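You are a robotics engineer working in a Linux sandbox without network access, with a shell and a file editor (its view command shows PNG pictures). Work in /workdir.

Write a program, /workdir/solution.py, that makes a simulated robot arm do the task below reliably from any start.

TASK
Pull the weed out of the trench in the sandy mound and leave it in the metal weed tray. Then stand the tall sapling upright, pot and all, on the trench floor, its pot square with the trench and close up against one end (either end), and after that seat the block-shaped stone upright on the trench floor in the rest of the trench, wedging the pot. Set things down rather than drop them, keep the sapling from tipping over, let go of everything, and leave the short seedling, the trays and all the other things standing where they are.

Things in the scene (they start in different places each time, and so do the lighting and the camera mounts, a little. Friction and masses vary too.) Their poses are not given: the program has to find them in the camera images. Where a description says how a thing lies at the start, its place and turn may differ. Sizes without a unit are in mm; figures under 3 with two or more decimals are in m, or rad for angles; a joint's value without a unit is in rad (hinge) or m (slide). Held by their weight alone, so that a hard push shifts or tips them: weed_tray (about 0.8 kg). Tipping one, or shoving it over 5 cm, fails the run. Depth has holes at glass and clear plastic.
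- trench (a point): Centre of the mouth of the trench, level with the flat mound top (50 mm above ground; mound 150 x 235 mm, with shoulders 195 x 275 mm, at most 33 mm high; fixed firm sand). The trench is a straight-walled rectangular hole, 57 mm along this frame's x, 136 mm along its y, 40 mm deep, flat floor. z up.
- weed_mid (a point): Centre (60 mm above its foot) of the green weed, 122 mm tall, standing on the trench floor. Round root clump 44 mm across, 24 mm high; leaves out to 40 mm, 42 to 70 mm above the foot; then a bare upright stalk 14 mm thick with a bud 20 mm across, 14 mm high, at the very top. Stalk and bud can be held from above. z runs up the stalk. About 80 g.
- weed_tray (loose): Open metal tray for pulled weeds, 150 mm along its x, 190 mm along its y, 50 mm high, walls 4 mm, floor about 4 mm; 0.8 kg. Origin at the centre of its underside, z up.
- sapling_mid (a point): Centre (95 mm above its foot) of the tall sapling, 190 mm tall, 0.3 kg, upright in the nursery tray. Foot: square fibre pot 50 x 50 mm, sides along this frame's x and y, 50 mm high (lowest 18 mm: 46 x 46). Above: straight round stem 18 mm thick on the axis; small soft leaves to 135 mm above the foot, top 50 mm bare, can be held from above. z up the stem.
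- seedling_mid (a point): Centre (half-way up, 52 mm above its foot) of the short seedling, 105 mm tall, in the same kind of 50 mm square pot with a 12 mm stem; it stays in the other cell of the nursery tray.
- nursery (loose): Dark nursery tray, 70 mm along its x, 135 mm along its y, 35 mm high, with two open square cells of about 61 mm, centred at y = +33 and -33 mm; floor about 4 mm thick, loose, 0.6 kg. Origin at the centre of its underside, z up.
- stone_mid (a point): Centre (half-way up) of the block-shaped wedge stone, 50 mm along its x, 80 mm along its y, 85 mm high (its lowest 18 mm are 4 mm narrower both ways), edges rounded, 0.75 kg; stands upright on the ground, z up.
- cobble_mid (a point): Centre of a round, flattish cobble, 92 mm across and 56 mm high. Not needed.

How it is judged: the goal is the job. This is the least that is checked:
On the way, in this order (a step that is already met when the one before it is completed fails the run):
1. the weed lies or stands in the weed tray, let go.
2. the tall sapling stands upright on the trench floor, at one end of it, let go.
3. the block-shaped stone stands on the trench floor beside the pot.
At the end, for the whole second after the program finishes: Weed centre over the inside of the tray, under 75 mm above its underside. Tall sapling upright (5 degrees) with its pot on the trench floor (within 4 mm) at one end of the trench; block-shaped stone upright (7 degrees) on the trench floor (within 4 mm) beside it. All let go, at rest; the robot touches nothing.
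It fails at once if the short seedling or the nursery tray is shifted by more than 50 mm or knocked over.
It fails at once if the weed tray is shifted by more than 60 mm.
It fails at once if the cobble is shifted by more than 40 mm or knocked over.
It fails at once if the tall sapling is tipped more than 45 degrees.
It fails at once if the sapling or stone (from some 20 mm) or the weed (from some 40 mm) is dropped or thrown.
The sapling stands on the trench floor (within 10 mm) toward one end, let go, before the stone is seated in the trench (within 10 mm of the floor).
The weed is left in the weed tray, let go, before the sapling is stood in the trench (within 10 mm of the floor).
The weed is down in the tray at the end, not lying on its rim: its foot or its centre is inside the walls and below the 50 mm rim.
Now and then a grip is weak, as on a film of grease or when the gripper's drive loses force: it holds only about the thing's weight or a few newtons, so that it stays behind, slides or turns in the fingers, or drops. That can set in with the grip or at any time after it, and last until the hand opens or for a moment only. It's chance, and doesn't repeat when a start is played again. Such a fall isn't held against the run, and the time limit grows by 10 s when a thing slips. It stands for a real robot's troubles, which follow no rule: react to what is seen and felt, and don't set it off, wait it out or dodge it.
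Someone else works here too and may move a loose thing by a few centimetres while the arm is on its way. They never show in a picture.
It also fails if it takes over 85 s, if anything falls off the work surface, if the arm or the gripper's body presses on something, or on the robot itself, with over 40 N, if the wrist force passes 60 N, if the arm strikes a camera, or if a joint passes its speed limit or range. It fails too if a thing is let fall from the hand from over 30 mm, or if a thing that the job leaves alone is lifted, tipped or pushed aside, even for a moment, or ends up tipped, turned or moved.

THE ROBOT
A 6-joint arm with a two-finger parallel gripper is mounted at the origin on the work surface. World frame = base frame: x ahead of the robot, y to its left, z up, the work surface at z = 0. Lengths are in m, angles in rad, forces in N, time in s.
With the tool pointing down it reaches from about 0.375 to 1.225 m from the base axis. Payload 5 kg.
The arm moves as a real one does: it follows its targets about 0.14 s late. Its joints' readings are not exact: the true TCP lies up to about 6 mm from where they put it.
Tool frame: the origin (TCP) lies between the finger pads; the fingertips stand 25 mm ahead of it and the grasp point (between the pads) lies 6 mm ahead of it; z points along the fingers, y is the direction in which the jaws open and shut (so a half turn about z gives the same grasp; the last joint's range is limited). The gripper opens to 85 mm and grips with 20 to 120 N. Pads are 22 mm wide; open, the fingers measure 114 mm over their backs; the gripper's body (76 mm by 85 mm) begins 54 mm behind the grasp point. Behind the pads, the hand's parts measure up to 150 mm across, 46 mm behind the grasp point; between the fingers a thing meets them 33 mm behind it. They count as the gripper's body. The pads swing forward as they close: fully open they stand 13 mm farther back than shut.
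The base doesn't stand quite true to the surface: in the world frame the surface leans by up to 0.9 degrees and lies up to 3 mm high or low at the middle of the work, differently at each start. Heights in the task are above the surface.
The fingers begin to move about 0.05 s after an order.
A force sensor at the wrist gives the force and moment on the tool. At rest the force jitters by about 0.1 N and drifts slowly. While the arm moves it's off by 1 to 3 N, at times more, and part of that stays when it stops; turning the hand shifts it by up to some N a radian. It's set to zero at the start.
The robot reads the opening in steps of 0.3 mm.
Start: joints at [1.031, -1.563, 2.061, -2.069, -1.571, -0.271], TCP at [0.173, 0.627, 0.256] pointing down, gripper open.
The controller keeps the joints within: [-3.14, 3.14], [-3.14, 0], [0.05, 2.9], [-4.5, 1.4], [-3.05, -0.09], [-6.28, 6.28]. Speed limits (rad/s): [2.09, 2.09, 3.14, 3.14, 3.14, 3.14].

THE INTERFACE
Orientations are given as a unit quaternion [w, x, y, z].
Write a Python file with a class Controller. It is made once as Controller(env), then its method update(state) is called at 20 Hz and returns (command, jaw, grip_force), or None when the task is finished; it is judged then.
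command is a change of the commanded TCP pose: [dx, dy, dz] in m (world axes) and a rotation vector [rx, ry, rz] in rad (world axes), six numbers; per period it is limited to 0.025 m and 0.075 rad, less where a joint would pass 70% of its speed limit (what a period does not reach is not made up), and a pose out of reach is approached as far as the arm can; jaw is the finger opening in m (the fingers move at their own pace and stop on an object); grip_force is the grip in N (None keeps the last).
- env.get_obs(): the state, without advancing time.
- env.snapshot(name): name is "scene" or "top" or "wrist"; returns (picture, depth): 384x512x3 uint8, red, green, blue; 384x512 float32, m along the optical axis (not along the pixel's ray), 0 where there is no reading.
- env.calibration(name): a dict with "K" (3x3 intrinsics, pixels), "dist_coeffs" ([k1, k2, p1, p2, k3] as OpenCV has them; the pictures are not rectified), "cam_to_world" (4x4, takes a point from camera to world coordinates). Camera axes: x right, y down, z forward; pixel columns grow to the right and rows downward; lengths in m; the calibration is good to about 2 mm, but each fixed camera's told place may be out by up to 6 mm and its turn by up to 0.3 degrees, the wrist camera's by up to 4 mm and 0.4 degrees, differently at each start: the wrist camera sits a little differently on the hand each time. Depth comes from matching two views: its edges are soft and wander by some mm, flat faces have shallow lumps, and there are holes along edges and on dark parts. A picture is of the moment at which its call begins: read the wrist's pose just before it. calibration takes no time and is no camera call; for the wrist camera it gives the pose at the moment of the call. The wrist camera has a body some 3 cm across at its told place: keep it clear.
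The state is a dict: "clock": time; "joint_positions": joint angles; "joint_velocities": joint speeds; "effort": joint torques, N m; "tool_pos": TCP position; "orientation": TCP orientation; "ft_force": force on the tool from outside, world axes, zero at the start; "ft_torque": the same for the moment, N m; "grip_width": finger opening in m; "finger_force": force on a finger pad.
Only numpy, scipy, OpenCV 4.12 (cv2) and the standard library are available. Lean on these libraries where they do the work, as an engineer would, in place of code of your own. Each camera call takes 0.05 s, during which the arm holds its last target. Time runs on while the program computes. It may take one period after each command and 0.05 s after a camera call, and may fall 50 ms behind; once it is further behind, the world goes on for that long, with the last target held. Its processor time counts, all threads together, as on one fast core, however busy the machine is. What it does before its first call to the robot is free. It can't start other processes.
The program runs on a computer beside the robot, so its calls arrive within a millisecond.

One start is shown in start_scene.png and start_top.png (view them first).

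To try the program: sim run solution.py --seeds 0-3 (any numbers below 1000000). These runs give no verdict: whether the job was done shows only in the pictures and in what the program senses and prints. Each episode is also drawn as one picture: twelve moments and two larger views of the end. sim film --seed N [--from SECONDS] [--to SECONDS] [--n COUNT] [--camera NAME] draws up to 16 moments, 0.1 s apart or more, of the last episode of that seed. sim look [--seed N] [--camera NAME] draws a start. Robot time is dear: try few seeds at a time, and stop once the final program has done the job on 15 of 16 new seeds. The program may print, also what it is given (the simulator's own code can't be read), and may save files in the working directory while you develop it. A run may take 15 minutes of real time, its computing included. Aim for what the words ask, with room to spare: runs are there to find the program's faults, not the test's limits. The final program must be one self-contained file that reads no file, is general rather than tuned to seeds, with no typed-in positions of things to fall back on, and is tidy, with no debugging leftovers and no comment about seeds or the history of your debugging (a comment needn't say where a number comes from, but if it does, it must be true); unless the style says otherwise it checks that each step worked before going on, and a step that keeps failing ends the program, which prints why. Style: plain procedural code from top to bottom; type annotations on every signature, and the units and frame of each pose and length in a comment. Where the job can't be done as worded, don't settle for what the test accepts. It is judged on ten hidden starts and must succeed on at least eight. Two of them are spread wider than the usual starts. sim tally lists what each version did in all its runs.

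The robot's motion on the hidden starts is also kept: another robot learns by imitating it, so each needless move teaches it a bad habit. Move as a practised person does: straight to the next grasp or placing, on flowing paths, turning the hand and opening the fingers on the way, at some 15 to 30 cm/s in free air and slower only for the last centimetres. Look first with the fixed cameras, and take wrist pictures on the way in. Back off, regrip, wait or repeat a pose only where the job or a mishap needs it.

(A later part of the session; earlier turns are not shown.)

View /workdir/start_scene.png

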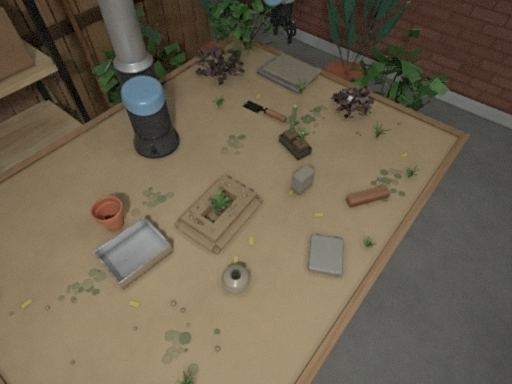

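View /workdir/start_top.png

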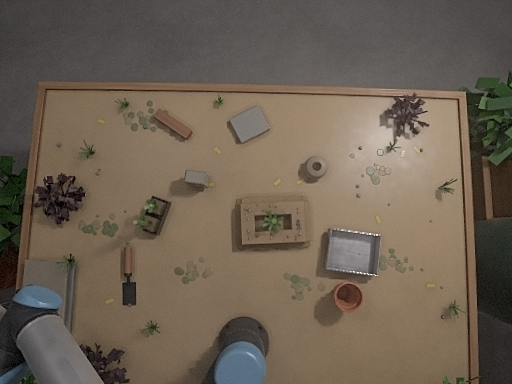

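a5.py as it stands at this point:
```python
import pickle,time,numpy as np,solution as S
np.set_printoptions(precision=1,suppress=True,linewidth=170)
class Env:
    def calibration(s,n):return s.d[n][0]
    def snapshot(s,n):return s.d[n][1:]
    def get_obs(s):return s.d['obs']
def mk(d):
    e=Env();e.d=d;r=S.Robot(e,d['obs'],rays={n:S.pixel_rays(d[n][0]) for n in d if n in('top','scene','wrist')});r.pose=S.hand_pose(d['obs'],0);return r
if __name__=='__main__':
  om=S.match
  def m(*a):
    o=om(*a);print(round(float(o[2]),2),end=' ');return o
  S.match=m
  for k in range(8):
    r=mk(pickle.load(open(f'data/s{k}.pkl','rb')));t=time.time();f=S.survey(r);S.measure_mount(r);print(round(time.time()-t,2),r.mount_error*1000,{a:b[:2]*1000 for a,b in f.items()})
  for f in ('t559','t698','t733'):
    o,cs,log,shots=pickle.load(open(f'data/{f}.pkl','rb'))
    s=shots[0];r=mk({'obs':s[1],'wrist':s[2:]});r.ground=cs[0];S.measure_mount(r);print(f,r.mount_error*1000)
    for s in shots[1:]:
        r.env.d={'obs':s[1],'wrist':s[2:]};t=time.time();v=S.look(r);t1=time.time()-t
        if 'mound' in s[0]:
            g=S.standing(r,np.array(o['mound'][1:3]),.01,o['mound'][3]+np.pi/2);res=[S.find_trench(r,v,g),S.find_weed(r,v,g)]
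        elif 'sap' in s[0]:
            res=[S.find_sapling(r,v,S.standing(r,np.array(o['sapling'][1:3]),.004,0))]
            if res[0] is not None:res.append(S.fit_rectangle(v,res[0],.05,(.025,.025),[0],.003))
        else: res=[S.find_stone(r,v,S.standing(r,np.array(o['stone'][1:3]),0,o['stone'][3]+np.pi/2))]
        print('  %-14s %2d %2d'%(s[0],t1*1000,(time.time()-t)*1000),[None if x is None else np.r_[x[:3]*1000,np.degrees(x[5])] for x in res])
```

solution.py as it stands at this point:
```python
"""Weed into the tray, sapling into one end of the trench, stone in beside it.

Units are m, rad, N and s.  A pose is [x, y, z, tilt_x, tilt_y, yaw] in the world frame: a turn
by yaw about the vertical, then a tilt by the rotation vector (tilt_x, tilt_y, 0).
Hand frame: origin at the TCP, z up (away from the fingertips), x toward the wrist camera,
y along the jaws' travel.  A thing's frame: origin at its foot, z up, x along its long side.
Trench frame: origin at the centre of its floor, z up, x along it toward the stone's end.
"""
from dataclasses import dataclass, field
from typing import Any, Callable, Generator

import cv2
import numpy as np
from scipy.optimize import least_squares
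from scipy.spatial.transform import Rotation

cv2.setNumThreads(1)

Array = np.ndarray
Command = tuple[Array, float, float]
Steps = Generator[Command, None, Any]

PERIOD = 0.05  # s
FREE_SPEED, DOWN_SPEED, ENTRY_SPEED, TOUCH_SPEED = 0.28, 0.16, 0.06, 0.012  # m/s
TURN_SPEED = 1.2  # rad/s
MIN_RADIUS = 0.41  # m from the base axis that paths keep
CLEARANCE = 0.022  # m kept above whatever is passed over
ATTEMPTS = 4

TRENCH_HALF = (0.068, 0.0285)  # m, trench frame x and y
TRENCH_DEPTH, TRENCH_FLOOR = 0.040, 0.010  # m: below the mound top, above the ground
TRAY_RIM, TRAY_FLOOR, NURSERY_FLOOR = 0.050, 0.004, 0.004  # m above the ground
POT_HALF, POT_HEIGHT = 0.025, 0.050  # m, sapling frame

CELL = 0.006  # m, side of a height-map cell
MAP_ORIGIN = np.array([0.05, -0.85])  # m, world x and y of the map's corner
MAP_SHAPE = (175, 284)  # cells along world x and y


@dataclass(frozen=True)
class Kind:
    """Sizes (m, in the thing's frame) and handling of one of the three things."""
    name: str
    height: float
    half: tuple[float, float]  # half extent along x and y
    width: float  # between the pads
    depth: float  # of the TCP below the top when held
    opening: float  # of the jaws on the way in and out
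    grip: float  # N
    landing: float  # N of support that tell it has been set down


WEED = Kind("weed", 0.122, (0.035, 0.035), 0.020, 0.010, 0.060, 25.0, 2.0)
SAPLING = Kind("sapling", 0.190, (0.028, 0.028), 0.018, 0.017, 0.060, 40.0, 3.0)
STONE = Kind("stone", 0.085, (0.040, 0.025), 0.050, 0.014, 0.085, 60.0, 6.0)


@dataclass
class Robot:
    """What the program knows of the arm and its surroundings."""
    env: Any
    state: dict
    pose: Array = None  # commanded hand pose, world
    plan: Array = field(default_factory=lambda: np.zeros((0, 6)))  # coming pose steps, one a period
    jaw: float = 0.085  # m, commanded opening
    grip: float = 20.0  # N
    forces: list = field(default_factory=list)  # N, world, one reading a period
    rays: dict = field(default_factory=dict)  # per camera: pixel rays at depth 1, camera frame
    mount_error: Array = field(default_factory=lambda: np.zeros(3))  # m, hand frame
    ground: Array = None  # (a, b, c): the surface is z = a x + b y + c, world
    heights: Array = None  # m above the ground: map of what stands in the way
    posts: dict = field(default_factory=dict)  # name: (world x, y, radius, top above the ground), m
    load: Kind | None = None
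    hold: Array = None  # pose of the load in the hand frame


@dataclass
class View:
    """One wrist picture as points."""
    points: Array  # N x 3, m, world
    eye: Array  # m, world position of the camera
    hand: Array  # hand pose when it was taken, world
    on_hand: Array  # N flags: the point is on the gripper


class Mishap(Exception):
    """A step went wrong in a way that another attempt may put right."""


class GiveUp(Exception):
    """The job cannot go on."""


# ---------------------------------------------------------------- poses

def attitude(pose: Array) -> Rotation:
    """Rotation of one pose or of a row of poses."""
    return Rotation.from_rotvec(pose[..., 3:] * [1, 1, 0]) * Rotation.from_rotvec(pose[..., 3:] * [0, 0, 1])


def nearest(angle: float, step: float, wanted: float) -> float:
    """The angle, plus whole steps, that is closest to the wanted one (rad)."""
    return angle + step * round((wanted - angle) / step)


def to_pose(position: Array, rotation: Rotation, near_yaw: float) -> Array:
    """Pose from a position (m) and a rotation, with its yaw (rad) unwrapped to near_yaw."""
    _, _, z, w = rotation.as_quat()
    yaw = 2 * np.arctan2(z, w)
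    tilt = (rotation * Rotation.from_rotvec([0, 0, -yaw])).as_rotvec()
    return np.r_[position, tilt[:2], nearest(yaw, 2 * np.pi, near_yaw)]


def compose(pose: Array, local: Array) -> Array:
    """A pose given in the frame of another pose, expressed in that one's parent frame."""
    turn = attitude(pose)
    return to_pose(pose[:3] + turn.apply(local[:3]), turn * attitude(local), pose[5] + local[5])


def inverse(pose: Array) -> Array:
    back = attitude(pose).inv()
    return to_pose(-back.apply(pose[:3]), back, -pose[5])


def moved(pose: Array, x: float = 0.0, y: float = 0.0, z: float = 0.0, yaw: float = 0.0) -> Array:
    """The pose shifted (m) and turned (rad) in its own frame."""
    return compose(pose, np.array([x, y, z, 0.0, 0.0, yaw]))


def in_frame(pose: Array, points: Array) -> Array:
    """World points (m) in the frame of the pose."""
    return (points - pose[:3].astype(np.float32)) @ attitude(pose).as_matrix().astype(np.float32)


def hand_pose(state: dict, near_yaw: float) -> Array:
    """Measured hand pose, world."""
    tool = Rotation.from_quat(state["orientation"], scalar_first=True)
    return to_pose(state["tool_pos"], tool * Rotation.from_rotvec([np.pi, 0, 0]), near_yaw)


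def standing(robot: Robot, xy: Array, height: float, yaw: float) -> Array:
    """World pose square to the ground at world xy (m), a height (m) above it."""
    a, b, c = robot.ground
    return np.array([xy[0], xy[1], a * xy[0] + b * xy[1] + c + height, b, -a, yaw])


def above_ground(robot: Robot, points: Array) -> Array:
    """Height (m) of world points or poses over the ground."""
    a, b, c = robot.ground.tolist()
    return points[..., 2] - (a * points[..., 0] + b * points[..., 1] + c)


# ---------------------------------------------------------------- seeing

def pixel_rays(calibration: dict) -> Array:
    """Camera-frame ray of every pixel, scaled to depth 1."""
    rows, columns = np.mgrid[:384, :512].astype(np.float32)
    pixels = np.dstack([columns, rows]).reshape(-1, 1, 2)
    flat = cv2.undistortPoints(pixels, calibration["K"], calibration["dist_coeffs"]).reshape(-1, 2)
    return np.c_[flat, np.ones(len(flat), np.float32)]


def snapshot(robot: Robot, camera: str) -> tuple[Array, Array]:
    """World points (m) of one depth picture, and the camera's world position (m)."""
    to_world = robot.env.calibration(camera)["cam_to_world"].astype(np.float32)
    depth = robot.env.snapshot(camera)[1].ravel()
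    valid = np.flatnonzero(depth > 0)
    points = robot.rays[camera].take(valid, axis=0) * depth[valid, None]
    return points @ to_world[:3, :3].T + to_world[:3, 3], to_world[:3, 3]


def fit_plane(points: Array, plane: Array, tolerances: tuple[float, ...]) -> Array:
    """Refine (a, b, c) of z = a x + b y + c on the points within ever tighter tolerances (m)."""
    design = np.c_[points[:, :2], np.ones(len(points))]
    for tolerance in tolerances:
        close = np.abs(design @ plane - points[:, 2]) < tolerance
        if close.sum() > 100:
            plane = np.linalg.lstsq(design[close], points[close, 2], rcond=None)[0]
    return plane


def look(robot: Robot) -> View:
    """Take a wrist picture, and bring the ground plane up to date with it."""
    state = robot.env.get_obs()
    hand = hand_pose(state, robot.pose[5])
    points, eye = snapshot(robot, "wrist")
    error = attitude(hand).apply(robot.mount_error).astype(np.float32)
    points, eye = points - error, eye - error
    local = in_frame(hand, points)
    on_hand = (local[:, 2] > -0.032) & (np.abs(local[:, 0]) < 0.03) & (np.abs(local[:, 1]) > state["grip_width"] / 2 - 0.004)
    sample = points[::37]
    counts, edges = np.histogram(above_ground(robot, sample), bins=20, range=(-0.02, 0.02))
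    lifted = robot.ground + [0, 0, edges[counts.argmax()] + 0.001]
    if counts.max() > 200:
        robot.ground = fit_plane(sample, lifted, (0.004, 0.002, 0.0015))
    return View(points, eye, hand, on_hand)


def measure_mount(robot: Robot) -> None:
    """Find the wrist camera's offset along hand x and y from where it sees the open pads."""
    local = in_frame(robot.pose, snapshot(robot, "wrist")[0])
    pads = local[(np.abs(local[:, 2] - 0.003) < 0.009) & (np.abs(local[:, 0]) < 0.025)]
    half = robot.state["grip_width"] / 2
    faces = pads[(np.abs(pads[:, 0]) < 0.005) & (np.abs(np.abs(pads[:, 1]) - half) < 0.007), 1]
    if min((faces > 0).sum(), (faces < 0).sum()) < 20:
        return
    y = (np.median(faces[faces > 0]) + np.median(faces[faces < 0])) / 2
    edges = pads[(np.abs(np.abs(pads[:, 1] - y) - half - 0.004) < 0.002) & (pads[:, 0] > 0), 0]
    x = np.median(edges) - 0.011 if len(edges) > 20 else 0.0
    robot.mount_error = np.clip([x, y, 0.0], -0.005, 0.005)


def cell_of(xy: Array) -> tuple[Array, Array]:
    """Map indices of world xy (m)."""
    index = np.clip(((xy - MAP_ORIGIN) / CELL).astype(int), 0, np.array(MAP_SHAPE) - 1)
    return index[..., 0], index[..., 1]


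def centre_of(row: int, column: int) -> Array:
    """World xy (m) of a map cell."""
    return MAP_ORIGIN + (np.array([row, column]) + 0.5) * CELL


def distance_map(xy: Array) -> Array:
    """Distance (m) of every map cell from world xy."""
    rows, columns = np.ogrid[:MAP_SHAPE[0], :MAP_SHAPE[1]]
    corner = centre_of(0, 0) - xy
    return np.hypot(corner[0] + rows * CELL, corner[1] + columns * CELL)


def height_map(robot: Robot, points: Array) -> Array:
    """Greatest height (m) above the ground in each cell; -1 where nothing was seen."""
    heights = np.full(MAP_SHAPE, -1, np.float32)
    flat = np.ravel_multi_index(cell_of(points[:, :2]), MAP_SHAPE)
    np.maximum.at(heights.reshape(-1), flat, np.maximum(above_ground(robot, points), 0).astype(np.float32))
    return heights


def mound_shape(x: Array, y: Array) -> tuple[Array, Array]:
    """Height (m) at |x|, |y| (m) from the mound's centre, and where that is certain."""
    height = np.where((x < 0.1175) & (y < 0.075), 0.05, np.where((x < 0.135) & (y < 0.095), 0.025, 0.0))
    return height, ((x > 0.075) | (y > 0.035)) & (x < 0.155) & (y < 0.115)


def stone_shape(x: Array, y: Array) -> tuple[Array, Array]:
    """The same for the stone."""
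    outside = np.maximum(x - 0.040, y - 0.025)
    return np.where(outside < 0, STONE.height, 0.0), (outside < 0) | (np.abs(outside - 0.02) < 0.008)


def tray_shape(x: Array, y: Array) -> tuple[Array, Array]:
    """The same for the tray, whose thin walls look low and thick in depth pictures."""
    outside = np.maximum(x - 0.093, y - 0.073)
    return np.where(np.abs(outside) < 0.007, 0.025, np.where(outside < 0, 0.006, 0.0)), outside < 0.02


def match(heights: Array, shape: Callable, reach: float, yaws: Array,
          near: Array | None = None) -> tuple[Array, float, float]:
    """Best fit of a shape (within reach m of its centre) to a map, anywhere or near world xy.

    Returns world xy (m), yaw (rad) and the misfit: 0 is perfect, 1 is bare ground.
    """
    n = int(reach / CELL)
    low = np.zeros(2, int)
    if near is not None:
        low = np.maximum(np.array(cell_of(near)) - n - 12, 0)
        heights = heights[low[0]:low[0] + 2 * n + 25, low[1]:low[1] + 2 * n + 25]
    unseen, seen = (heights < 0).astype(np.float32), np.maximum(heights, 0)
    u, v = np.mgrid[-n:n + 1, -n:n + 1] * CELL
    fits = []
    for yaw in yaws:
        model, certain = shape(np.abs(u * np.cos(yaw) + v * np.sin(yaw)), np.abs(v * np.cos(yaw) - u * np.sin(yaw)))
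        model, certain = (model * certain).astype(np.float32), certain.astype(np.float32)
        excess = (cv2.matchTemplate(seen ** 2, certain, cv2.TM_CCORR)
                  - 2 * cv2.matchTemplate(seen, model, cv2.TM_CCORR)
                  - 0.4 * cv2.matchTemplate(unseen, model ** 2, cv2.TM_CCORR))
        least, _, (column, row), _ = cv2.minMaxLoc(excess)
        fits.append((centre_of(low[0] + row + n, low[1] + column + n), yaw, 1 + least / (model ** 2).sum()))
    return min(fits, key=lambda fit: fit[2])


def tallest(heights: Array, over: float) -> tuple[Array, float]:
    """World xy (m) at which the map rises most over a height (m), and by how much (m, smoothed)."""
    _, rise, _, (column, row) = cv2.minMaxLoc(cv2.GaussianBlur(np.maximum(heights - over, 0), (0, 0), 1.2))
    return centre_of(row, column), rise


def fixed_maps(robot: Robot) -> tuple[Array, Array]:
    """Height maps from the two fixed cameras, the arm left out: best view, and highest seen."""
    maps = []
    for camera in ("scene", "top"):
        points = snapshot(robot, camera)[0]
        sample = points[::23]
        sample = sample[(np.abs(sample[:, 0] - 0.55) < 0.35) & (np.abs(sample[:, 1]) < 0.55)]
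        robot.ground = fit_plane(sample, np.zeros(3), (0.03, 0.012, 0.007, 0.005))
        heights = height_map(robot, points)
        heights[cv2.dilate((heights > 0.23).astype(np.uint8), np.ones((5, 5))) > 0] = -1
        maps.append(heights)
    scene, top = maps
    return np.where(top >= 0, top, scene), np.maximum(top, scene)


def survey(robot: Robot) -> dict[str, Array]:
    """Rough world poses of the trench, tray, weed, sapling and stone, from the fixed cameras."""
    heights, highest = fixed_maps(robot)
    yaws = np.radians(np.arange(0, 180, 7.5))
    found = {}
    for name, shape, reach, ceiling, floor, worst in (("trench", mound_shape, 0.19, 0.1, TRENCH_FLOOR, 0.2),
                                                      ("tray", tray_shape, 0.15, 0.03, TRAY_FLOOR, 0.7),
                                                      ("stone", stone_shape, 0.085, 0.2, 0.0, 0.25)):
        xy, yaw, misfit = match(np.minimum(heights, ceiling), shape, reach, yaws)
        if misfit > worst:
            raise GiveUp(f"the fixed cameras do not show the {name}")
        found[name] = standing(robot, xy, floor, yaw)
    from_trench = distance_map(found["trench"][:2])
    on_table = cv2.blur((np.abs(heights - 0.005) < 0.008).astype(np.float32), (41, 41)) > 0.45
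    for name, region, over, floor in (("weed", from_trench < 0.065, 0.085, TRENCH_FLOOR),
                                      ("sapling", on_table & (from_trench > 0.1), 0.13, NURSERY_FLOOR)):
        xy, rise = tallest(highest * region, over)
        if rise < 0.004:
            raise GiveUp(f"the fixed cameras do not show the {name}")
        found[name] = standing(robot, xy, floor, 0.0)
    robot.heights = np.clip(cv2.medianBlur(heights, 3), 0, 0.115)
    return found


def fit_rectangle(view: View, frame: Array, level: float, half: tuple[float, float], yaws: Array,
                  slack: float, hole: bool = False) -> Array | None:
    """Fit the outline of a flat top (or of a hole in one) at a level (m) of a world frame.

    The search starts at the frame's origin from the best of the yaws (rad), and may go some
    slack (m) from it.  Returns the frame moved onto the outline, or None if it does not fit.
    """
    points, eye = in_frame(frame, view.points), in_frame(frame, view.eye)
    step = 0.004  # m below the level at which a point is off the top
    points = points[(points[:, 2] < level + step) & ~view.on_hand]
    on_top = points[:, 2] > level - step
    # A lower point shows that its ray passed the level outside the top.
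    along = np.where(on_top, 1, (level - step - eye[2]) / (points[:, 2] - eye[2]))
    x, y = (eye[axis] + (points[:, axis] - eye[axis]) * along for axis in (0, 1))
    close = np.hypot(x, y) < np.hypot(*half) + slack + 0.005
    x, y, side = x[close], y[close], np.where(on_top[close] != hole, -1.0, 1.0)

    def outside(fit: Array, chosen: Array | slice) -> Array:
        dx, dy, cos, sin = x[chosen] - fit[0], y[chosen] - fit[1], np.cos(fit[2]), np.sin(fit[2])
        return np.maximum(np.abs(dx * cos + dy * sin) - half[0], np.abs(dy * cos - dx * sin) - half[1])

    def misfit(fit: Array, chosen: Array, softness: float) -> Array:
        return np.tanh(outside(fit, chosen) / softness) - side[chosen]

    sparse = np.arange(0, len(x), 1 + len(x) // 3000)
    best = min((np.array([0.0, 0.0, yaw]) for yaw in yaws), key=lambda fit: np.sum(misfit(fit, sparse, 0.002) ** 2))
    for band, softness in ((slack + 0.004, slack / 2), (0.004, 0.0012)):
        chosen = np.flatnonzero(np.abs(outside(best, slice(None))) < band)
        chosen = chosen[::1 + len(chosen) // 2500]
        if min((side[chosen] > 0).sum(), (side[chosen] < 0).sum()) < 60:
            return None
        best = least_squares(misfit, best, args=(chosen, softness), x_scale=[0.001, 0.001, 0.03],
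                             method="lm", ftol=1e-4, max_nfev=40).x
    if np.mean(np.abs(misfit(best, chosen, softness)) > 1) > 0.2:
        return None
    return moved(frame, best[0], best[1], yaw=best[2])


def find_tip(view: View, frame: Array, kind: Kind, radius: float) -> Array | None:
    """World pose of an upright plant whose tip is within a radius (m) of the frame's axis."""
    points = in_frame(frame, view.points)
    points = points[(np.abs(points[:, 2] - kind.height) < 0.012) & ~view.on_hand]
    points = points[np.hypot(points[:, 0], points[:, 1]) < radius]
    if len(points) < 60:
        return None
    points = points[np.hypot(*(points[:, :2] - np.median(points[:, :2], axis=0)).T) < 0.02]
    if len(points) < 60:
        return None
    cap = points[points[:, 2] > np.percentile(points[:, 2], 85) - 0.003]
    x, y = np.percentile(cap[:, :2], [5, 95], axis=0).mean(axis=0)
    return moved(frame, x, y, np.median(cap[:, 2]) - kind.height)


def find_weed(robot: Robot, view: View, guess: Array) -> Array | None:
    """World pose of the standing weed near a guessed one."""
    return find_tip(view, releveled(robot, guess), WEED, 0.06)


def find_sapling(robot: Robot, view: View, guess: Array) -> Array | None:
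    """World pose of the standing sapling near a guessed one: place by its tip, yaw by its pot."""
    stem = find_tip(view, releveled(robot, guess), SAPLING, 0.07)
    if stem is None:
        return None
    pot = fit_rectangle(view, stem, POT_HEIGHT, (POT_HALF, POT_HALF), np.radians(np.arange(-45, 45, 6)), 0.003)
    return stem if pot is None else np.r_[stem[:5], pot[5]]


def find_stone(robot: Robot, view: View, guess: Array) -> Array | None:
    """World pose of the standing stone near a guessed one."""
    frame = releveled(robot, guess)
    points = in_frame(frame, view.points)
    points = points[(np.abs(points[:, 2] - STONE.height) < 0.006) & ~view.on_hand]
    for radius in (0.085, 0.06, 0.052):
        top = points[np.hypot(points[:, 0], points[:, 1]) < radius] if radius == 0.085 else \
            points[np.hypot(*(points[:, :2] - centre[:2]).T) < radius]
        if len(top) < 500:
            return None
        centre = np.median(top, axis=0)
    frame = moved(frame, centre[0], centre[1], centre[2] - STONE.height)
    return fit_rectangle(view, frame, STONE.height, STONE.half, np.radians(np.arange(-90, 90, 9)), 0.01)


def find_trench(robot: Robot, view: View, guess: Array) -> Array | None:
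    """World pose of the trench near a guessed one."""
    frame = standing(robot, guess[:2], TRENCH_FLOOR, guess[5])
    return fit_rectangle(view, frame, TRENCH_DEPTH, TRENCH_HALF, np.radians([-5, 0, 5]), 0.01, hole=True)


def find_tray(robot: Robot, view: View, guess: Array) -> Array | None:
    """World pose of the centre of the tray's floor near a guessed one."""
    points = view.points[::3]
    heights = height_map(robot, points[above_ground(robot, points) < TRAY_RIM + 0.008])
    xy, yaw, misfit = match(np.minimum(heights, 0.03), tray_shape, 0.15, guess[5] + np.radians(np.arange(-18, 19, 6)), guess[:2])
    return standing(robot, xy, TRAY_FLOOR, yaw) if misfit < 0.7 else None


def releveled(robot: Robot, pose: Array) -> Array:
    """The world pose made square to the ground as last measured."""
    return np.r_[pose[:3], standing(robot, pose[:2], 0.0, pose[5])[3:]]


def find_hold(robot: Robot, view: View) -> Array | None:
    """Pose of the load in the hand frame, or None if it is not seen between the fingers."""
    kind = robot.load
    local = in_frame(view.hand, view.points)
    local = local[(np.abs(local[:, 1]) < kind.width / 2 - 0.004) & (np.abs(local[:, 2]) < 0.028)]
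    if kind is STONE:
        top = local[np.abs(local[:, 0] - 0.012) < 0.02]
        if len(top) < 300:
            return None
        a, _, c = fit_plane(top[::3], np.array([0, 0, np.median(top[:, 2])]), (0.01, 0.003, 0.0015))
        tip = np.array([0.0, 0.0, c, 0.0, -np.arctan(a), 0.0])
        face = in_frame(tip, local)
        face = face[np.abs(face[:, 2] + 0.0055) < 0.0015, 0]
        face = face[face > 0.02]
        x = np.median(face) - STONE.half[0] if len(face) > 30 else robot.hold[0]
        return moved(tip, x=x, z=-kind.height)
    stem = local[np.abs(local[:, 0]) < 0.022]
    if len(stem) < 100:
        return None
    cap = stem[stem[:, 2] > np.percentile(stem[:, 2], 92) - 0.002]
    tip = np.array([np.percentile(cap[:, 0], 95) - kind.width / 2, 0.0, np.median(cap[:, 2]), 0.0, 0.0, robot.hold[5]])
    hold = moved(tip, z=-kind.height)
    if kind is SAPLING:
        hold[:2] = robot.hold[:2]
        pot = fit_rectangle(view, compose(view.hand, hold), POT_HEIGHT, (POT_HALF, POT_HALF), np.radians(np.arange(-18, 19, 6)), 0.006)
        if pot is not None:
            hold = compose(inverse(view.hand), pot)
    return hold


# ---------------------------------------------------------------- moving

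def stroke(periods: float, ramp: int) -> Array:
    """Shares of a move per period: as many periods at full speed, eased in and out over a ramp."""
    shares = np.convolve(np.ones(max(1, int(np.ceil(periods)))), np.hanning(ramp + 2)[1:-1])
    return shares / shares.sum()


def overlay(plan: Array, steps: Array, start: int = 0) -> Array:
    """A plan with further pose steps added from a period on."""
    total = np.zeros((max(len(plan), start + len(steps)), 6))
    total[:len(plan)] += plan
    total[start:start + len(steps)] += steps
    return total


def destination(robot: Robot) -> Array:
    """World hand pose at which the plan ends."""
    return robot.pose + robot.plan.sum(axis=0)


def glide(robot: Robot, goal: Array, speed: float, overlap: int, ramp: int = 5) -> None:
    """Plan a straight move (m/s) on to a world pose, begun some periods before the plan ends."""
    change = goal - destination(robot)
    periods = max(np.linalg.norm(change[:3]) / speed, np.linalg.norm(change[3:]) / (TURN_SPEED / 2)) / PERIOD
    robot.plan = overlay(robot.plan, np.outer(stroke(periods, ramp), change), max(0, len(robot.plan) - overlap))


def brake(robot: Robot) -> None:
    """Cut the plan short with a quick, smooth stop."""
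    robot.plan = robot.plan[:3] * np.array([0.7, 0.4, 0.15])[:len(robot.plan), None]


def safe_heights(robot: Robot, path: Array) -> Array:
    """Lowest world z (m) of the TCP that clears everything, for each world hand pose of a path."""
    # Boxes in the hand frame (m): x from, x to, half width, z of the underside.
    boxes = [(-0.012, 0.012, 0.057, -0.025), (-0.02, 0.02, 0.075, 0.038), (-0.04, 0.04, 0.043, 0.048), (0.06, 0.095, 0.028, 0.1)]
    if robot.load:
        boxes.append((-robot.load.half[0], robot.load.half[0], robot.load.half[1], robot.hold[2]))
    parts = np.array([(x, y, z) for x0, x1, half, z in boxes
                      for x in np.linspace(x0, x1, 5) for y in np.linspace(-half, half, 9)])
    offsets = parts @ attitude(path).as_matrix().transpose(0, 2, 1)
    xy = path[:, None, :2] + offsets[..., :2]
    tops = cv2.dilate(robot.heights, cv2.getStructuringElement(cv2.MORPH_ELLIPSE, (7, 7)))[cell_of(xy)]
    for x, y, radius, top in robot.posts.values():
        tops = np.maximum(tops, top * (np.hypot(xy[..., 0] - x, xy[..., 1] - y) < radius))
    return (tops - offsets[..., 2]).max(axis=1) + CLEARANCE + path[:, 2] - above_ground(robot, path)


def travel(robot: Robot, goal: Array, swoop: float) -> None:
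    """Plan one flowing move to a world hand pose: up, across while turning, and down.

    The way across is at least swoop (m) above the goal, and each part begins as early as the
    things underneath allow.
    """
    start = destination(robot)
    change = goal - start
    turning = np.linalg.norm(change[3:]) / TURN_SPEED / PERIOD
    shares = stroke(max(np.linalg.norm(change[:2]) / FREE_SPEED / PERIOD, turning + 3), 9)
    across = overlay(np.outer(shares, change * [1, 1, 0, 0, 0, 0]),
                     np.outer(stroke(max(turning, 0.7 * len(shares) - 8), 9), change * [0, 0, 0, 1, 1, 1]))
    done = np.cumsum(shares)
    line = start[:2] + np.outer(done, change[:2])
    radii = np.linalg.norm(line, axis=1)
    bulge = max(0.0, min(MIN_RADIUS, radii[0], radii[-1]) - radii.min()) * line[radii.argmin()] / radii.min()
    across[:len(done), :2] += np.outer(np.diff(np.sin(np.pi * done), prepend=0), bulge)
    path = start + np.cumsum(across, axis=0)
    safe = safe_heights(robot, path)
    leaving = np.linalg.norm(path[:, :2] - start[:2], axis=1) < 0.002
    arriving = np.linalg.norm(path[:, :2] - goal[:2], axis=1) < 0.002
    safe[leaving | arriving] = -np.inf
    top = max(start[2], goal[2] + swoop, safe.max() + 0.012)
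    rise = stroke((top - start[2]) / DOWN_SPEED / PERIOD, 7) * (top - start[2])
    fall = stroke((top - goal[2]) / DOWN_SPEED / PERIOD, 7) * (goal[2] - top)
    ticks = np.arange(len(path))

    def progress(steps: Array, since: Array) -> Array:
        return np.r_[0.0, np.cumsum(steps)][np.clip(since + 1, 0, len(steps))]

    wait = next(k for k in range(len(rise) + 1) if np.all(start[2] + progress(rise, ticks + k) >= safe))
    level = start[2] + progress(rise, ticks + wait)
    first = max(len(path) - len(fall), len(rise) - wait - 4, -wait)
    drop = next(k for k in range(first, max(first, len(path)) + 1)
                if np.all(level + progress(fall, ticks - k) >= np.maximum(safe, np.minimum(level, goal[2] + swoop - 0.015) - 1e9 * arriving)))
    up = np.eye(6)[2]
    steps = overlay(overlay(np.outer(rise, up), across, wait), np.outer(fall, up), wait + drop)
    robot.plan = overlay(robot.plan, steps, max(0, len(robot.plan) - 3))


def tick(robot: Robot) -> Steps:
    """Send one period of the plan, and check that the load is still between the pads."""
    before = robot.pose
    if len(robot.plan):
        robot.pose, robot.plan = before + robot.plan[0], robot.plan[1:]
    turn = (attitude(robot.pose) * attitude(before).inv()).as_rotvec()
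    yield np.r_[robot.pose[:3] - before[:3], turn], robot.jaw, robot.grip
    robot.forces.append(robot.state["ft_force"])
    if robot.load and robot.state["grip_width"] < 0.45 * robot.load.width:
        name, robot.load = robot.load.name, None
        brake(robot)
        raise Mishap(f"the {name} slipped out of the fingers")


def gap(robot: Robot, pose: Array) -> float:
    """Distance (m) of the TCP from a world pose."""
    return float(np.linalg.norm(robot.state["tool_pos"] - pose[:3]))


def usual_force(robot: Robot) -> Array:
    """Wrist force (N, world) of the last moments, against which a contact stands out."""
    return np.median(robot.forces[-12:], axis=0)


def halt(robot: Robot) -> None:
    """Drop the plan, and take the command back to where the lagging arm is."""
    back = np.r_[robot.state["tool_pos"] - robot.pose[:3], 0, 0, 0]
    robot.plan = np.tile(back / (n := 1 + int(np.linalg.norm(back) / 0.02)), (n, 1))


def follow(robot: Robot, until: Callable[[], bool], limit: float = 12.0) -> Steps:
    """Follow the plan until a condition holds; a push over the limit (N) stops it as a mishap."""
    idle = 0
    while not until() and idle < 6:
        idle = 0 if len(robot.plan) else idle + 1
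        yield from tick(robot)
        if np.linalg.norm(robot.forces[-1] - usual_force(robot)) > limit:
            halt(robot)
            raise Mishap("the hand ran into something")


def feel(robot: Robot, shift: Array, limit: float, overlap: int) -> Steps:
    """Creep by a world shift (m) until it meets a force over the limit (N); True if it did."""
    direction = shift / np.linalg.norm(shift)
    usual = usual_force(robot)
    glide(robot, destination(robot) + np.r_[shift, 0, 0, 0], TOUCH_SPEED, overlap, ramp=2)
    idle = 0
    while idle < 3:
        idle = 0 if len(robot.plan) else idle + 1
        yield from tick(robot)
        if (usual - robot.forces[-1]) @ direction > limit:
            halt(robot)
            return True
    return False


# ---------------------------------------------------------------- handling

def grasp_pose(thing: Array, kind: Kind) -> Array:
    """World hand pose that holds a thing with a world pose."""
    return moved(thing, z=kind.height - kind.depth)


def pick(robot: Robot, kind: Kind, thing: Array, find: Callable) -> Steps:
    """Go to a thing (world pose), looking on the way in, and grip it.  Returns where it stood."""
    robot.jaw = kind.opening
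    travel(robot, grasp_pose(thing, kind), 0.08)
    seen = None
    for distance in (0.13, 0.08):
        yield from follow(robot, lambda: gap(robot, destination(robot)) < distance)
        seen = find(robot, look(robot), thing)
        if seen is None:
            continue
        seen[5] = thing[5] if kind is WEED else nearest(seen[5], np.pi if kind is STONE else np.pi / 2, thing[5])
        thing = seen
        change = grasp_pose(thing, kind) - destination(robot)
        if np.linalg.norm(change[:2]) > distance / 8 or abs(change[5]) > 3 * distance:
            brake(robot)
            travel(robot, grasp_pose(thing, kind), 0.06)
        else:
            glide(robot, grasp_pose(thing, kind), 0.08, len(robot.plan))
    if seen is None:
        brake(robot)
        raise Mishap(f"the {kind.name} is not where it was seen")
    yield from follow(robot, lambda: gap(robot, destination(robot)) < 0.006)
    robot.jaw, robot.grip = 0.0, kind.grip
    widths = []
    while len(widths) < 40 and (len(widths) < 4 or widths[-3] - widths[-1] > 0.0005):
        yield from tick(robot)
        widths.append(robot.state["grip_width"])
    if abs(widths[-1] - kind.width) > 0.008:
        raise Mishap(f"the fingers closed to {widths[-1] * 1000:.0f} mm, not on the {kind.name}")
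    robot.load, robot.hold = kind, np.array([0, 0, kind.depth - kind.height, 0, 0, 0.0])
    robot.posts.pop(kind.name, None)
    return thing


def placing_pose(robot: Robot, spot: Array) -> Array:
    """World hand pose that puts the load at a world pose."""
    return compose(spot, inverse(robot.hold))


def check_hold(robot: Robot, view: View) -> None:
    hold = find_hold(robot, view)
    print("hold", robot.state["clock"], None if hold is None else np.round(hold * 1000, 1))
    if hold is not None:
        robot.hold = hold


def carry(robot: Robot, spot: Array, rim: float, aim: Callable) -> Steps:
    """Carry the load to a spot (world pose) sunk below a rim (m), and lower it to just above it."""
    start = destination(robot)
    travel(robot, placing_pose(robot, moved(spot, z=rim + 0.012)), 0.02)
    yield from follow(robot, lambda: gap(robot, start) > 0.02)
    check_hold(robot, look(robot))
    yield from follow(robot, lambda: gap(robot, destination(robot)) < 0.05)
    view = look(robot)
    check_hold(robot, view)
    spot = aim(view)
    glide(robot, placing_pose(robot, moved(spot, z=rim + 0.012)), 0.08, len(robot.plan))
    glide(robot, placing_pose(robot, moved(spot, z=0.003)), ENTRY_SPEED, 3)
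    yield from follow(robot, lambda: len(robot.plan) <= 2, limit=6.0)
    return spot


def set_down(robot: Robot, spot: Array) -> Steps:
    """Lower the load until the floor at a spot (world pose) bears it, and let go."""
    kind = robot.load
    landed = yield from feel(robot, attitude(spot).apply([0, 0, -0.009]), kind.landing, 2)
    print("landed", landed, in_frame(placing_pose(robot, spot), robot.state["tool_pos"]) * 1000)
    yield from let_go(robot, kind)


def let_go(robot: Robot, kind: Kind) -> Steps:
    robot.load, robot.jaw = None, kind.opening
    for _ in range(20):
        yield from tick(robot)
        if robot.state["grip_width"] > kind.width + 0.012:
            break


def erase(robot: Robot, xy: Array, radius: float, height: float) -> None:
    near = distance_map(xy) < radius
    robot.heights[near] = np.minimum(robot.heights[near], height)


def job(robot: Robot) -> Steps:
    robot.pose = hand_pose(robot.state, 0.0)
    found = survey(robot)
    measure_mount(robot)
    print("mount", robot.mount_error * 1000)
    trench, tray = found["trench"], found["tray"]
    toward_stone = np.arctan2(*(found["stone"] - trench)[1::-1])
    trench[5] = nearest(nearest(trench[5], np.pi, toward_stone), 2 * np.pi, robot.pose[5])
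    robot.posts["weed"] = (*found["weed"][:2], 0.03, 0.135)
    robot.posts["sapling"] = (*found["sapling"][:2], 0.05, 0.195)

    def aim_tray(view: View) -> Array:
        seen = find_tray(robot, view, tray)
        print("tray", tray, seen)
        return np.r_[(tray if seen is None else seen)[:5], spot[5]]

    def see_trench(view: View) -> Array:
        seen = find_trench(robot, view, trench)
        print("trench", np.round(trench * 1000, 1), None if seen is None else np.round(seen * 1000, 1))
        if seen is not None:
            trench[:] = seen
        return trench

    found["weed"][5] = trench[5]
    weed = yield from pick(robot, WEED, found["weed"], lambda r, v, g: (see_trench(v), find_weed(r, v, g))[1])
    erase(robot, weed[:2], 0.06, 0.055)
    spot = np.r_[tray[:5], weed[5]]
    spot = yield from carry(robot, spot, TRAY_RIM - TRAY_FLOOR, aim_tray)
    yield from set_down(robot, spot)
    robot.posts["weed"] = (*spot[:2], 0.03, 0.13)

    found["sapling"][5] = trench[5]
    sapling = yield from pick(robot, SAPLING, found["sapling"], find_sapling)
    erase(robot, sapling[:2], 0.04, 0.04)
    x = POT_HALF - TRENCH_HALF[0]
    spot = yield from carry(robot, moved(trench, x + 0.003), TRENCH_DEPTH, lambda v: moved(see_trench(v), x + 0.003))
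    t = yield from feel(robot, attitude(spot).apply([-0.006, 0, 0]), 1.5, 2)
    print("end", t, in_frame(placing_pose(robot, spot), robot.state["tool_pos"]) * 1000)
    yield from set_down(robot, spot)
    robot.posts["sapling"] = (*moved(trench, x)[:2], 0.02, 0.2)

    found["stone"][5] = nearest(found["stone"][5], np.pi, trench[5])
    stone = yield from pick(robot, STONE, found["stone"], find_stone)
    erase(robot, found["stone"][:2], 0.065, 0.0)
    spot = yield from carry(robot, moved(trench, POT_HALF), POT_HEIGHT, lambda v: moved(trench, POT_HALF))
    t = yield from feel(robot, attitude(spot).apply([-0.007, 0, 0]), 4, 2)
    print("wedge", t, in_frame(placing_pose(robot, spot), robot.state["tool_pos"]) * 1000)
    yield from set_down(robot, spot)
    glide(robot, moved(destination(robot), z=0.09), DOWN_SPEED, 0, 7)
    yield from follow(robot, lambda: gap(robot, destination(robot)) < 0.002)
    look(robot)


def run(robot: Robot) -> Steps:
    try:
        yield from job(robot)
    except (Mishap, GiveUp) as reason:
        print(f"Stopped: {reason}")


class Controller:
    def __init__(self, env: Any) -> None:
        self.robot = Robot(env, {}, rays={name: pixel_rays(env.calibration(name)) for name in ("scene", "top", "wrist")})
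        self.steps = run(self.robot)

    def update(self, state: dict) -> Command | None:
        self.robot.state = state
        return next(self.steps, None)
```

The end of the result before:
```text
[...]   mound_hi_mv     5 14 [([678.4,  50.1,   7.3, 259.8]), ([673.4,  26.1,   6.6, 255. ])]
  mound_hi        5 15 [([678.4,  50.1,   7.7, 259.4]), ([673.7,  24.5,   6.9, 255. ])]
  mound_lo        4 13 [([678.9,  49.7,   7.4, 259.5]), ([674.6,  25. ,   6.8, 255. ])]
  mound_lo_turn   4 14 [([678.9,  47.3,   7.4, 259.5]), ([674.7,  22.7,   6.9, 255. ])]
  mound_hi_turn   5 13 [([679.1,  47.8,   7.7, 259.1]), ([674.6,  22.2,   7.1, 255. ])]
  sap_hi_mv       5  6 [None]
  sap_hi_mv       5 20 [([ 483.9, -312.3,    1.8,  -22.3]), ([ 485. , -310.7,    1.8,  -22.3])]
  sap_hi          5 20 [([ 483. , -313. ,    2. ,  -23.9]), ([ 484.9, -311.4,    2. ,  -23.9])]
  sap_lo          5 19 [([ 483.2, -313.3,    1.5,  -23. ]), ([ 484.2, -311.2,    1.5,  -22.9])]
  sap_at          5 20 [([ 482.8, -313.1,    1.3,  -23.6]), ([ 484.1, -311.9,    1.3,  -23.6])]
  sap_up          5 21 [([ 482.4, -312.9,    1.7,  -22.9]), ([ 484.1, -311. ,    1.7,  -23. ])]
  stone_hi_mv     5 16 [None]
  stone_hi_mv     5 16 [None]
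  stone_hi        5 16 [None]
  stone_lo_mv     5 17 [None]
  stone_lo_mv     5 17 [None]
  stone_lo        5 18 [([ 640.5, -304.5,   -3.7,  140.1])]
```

```bash
cd /workdir; python3 - <<'E'
s=open('solution.py').read()
s=s.replace('''.astype(np.float32))
    return heights
''','''.astype(np.float32))
    heights[[0, -1]] = heights[:, [0, -1]] = -1  # the border collects all that lies outside
    return heights
''')
open('solution.py','w').write(s)
open('tmp_s.py','w').write(s.replace("    if np.mean(np.abs(misfit(best","    print('   fit',half,np.round(best*1000),np.mean(np.abs(misfit(best, chosen, softness)) > 1),(side[chosen]>0).mean(),np.mean(misfit(best,chosen,softness)))\n    if np.mean(np.abs(misfit(best").replace("        if min((side[chosen]","        if min((side[chosen] > 0).sum(), (side[chosen] < 0).sum()) < 60:print('few')\n        if min((side[chosen]"))
E
sed 's/solution as S/tmp_s as S/' a5.py > a5b.py; OMP_NUM_THREADS=1 python3 a5b.py | sed 's/array//g' | cut -c1-200 | grep -B1 -E "stone_|mound_lo |sap_lo|'trench"
```

```text
0.05 0.33 0.05 0.1 [ 2.4 -0.4  0. ] {'trench': ([581., -91.]), 'tray': ([ 353., -409.]), 'stone': ([569., 365.]), 'weed': ([581., -79.]), 'sapling': ([545., 227.])}
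0.06 0.41 0.07 0.09 [-1.1 -0.8  0. ] {'trench': ([683.,  11.]), 'tray': ([ 419., -313.]), 'stone': ([ 581., -235.]), 'weed': ([677.,  35.]), 'sapling': ([389., 281.])}
0.04 0.36 0.02 0.1 [0.6 2.3 0. ] {'trench': ([497., -67.]), 'tray': ([515., 425.]), 'stone': ([ 569., -277.]), 'weed': ([ 509., -103.]), 'sapling': ([ 353., -361.])}
0.05 0.31 0.03 0.09 [-0.1 -1.6  0. ] {'trench': ([ 539., -103.]), 'tray': ([ 341., -403.]), 'stone': ([ 653., -307.]), 'weed': ([551., -73.]), 'sapling': ([461., 329.])}
0.05 0.32 0.02 0.09 [ 4.6 -1.2  0. ] {'trench': ([569., 119.]), 'tray': ([ 389., -247.]), 'stone': ([ 575., -289.]), 'weed': ([557., 119.]), 'sapling': ([395., 377.])}
0.04 0.47 0.03 0.09 [1.4 0.9 0. ] {'trench': ([533., -61.]), 'tray': ([359., 353.]), 'stone': ([ 623., -355.]), 'weed': ([539., -31.]), 'sapling': ([ 341., -319.])}
0.05 0.37 0.04 0.09 [ 2.1 -1.8  0. ] {'trench': ([491., -67.]), 'tray': ([ 383., -343.]), 'stone': ([ 647., -271.]), 'weed': ([497., -49.]), 'sapling': ([413., 383.])}
0.04 0.48 0.05 0.09 [ 2.5 -0.4  0. ] {'trench': ([605.,  77.]), 'tray': ([521., 431.]), 'stone': ([ 611., -289.]), 'weed': ([605.,  71.]), 'sapling': ([ 431., -343.])}
--
   fit (0.068, 0.0285) [ 3.  1. 22.] 0.0682276947920872 0.5304804198627372 0.02425932318622122
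  mound_lo        5 14 [([503.9,  57.9,   8. ,  98.8]), ([508.1,  20.8,   7.9,  97.5])]
--
   fit (0.025, 0.025) [1. 2. 0.] 0.10082961072112316 0.6509253350350989 -0.16784334704208564
  sap_lo          5 19 [([396.2, 327.2,   3. ,  13.8]), ([396.3, 329. ,   3. ,  13.8])]
--
   fit (0.04, 0.025) [ -22.    7. -125.] 0.14122137404580154 0.5578880407124682 -0.1880910340756974
  stone_hi_mv     4 15 [([ 560.7, -301.1,   -1.5,  150.3])]
   fit (0.04, 0.025) [   4.    0. -121.] 0.23076923076923078 0.7921727395411606 -0.4720139305147574
  stone_hi_mv     4 15 [None]
   fit (0.04, 0.025) [   4.    1. -108.] 0.17534456355283307 0.7304747320061256 -0.361713297223255
  stone_hi        5 15 [([ 557.9, -300.4,   -1.3,  151.3])]
   fit (0.04, 0.025) [  5.  -0. -94.] 0.228152799581371 0.7974882260596546 -0.465235698781218
  stone_lo_mv     4 16 [None]
   fit (0.04, 0.025) [  6.  -1. -97.] 0.18181818181818182 0.7537190082644628 -0.3723481016712889
  stone_lo_mv     5 16 [([ 567.6, -285.7,   -1.5,  151.9])]
   fit (0.04, 0.025) [  7.  -1. -83.] 0.15321805955811718 0.722862632084534 -0.3126798914066873
  stone_lo        5 16 [([ 567.9, -285.8,   -1.1,  152.7])]
--
   fit (0.068, 0.0285) [-4.  3. 19.] 0.08239095315024232 0.5401184706515886 0.01793633604496083
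  mound_lo        4 14 [([634.2,  56.5,   7.7,  98.6]), ([633.9,  59.2,   6.8,  97.5])]
--
   fit (0.025, 0.025) [1. 2. 0.] 0.10235219326128417 0.6357279084551812 -0.14117588333708692
  sap_lo          5 20 [([396.5, 183.2,   3.7,  10.8]), ([397.2, 184.9,   3.7,  10.8])]
--
   fit (0.04, 0.025) [ 4. -4. 38.] 0.22934648581997533 0.7998355939169749 -0.45833360901821757
  stone_hi_mv     5 16 [None]
   fit (0.04, 0.025) [ 4. -2. 26.] 0.21875 0.7928779069767442 -0.45178889502929415
  stone_hi_mv     5 15 [None]
   fit (0.04, 0.025) [ 4.  0. 52.] 0.2079207920792079 0.7800565770862801 -0.4326490183769253
  stone_hi        5 16 [None]
   fit (0.04, 0.025) [ 5.  0. 44.] 0.21428571428571427 0.7738916256157635 -0.4341579341867437
  stone_lo_mv     5 15 [None]
   fit (0.04, 0.025) [ 6.  1. 47.] 0.16194837635303913 0.7185678601165695 -0.32792735051327915
  stone_lo_mv     5 17 [([541.5, 304. ,  -2.3, 137.7])]
   fit (0.04, 0.025) [ 9.  3. 60.] 0.14570552147239263 0.7080777096114519 -0.2913058051707298
  stone_lo        5 16 [([541.6, 304.1,  -2.2, 138.4])]
--
   fit (0.068, 0.0285) [ 5.  1. 78.] 0.08395368072787428 0.5314309346567411 0.032002123863804396
  mound_lo        4 14 [([678.9,  49.7,   7.4, 259.5]), ([674.6,  25. ,   6.8, 255. ])]
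--
   fit (0.025, 0.025) [0. 2. 1.] 0.12013201320132014 0.6145214521452145 -0.19474922014737756
  sap_lo          5 19 [([ 483.2, -313.3,    1.5,  -23. ]), ([ 484.2, -311.2,    1.5,  -22.9])]
--
   fit (0.04, 0.025) [ 3. -2. 49.] 0.23920736022646852 0.805378627034678 -0.49474619290610755
  stone_hi_mv     5 15 [None]
   fit (0.04, 0.025) [ 3. -2. 81.] 0.235045742434905 0.7959183673469388 -0.48321171734576435
  stone_hi_mv     5 16 [None]
   fit (0.04, 0.025) [ 5. -0. 81.] 0.24248777078965758 0.8001397624039134 -0.4902844490030063
  stone_hi        5 16 [None]
   fit (0.04, 0.025) [ 5.  1. 80.] 0.22050489438433796 0.7923750643997939 -0.45585988570827135
  stone_lo_mv     5 16 [None]
   fit (0.04, 0.025) [ 6. -1. 82.] 0.20016174686615446 0.7804286291953093 -0.4181082958600983
  stone_lo_mv     5 16 [None]
   fit (0.04, 0.025) [ 6. -0. 88.] 0.19263059701492538 0.7518656716417911 -0.38359030958209633
  stone_lo        5 18 [([ 640.5, -304.5,   -3.7,  140.1])]
```

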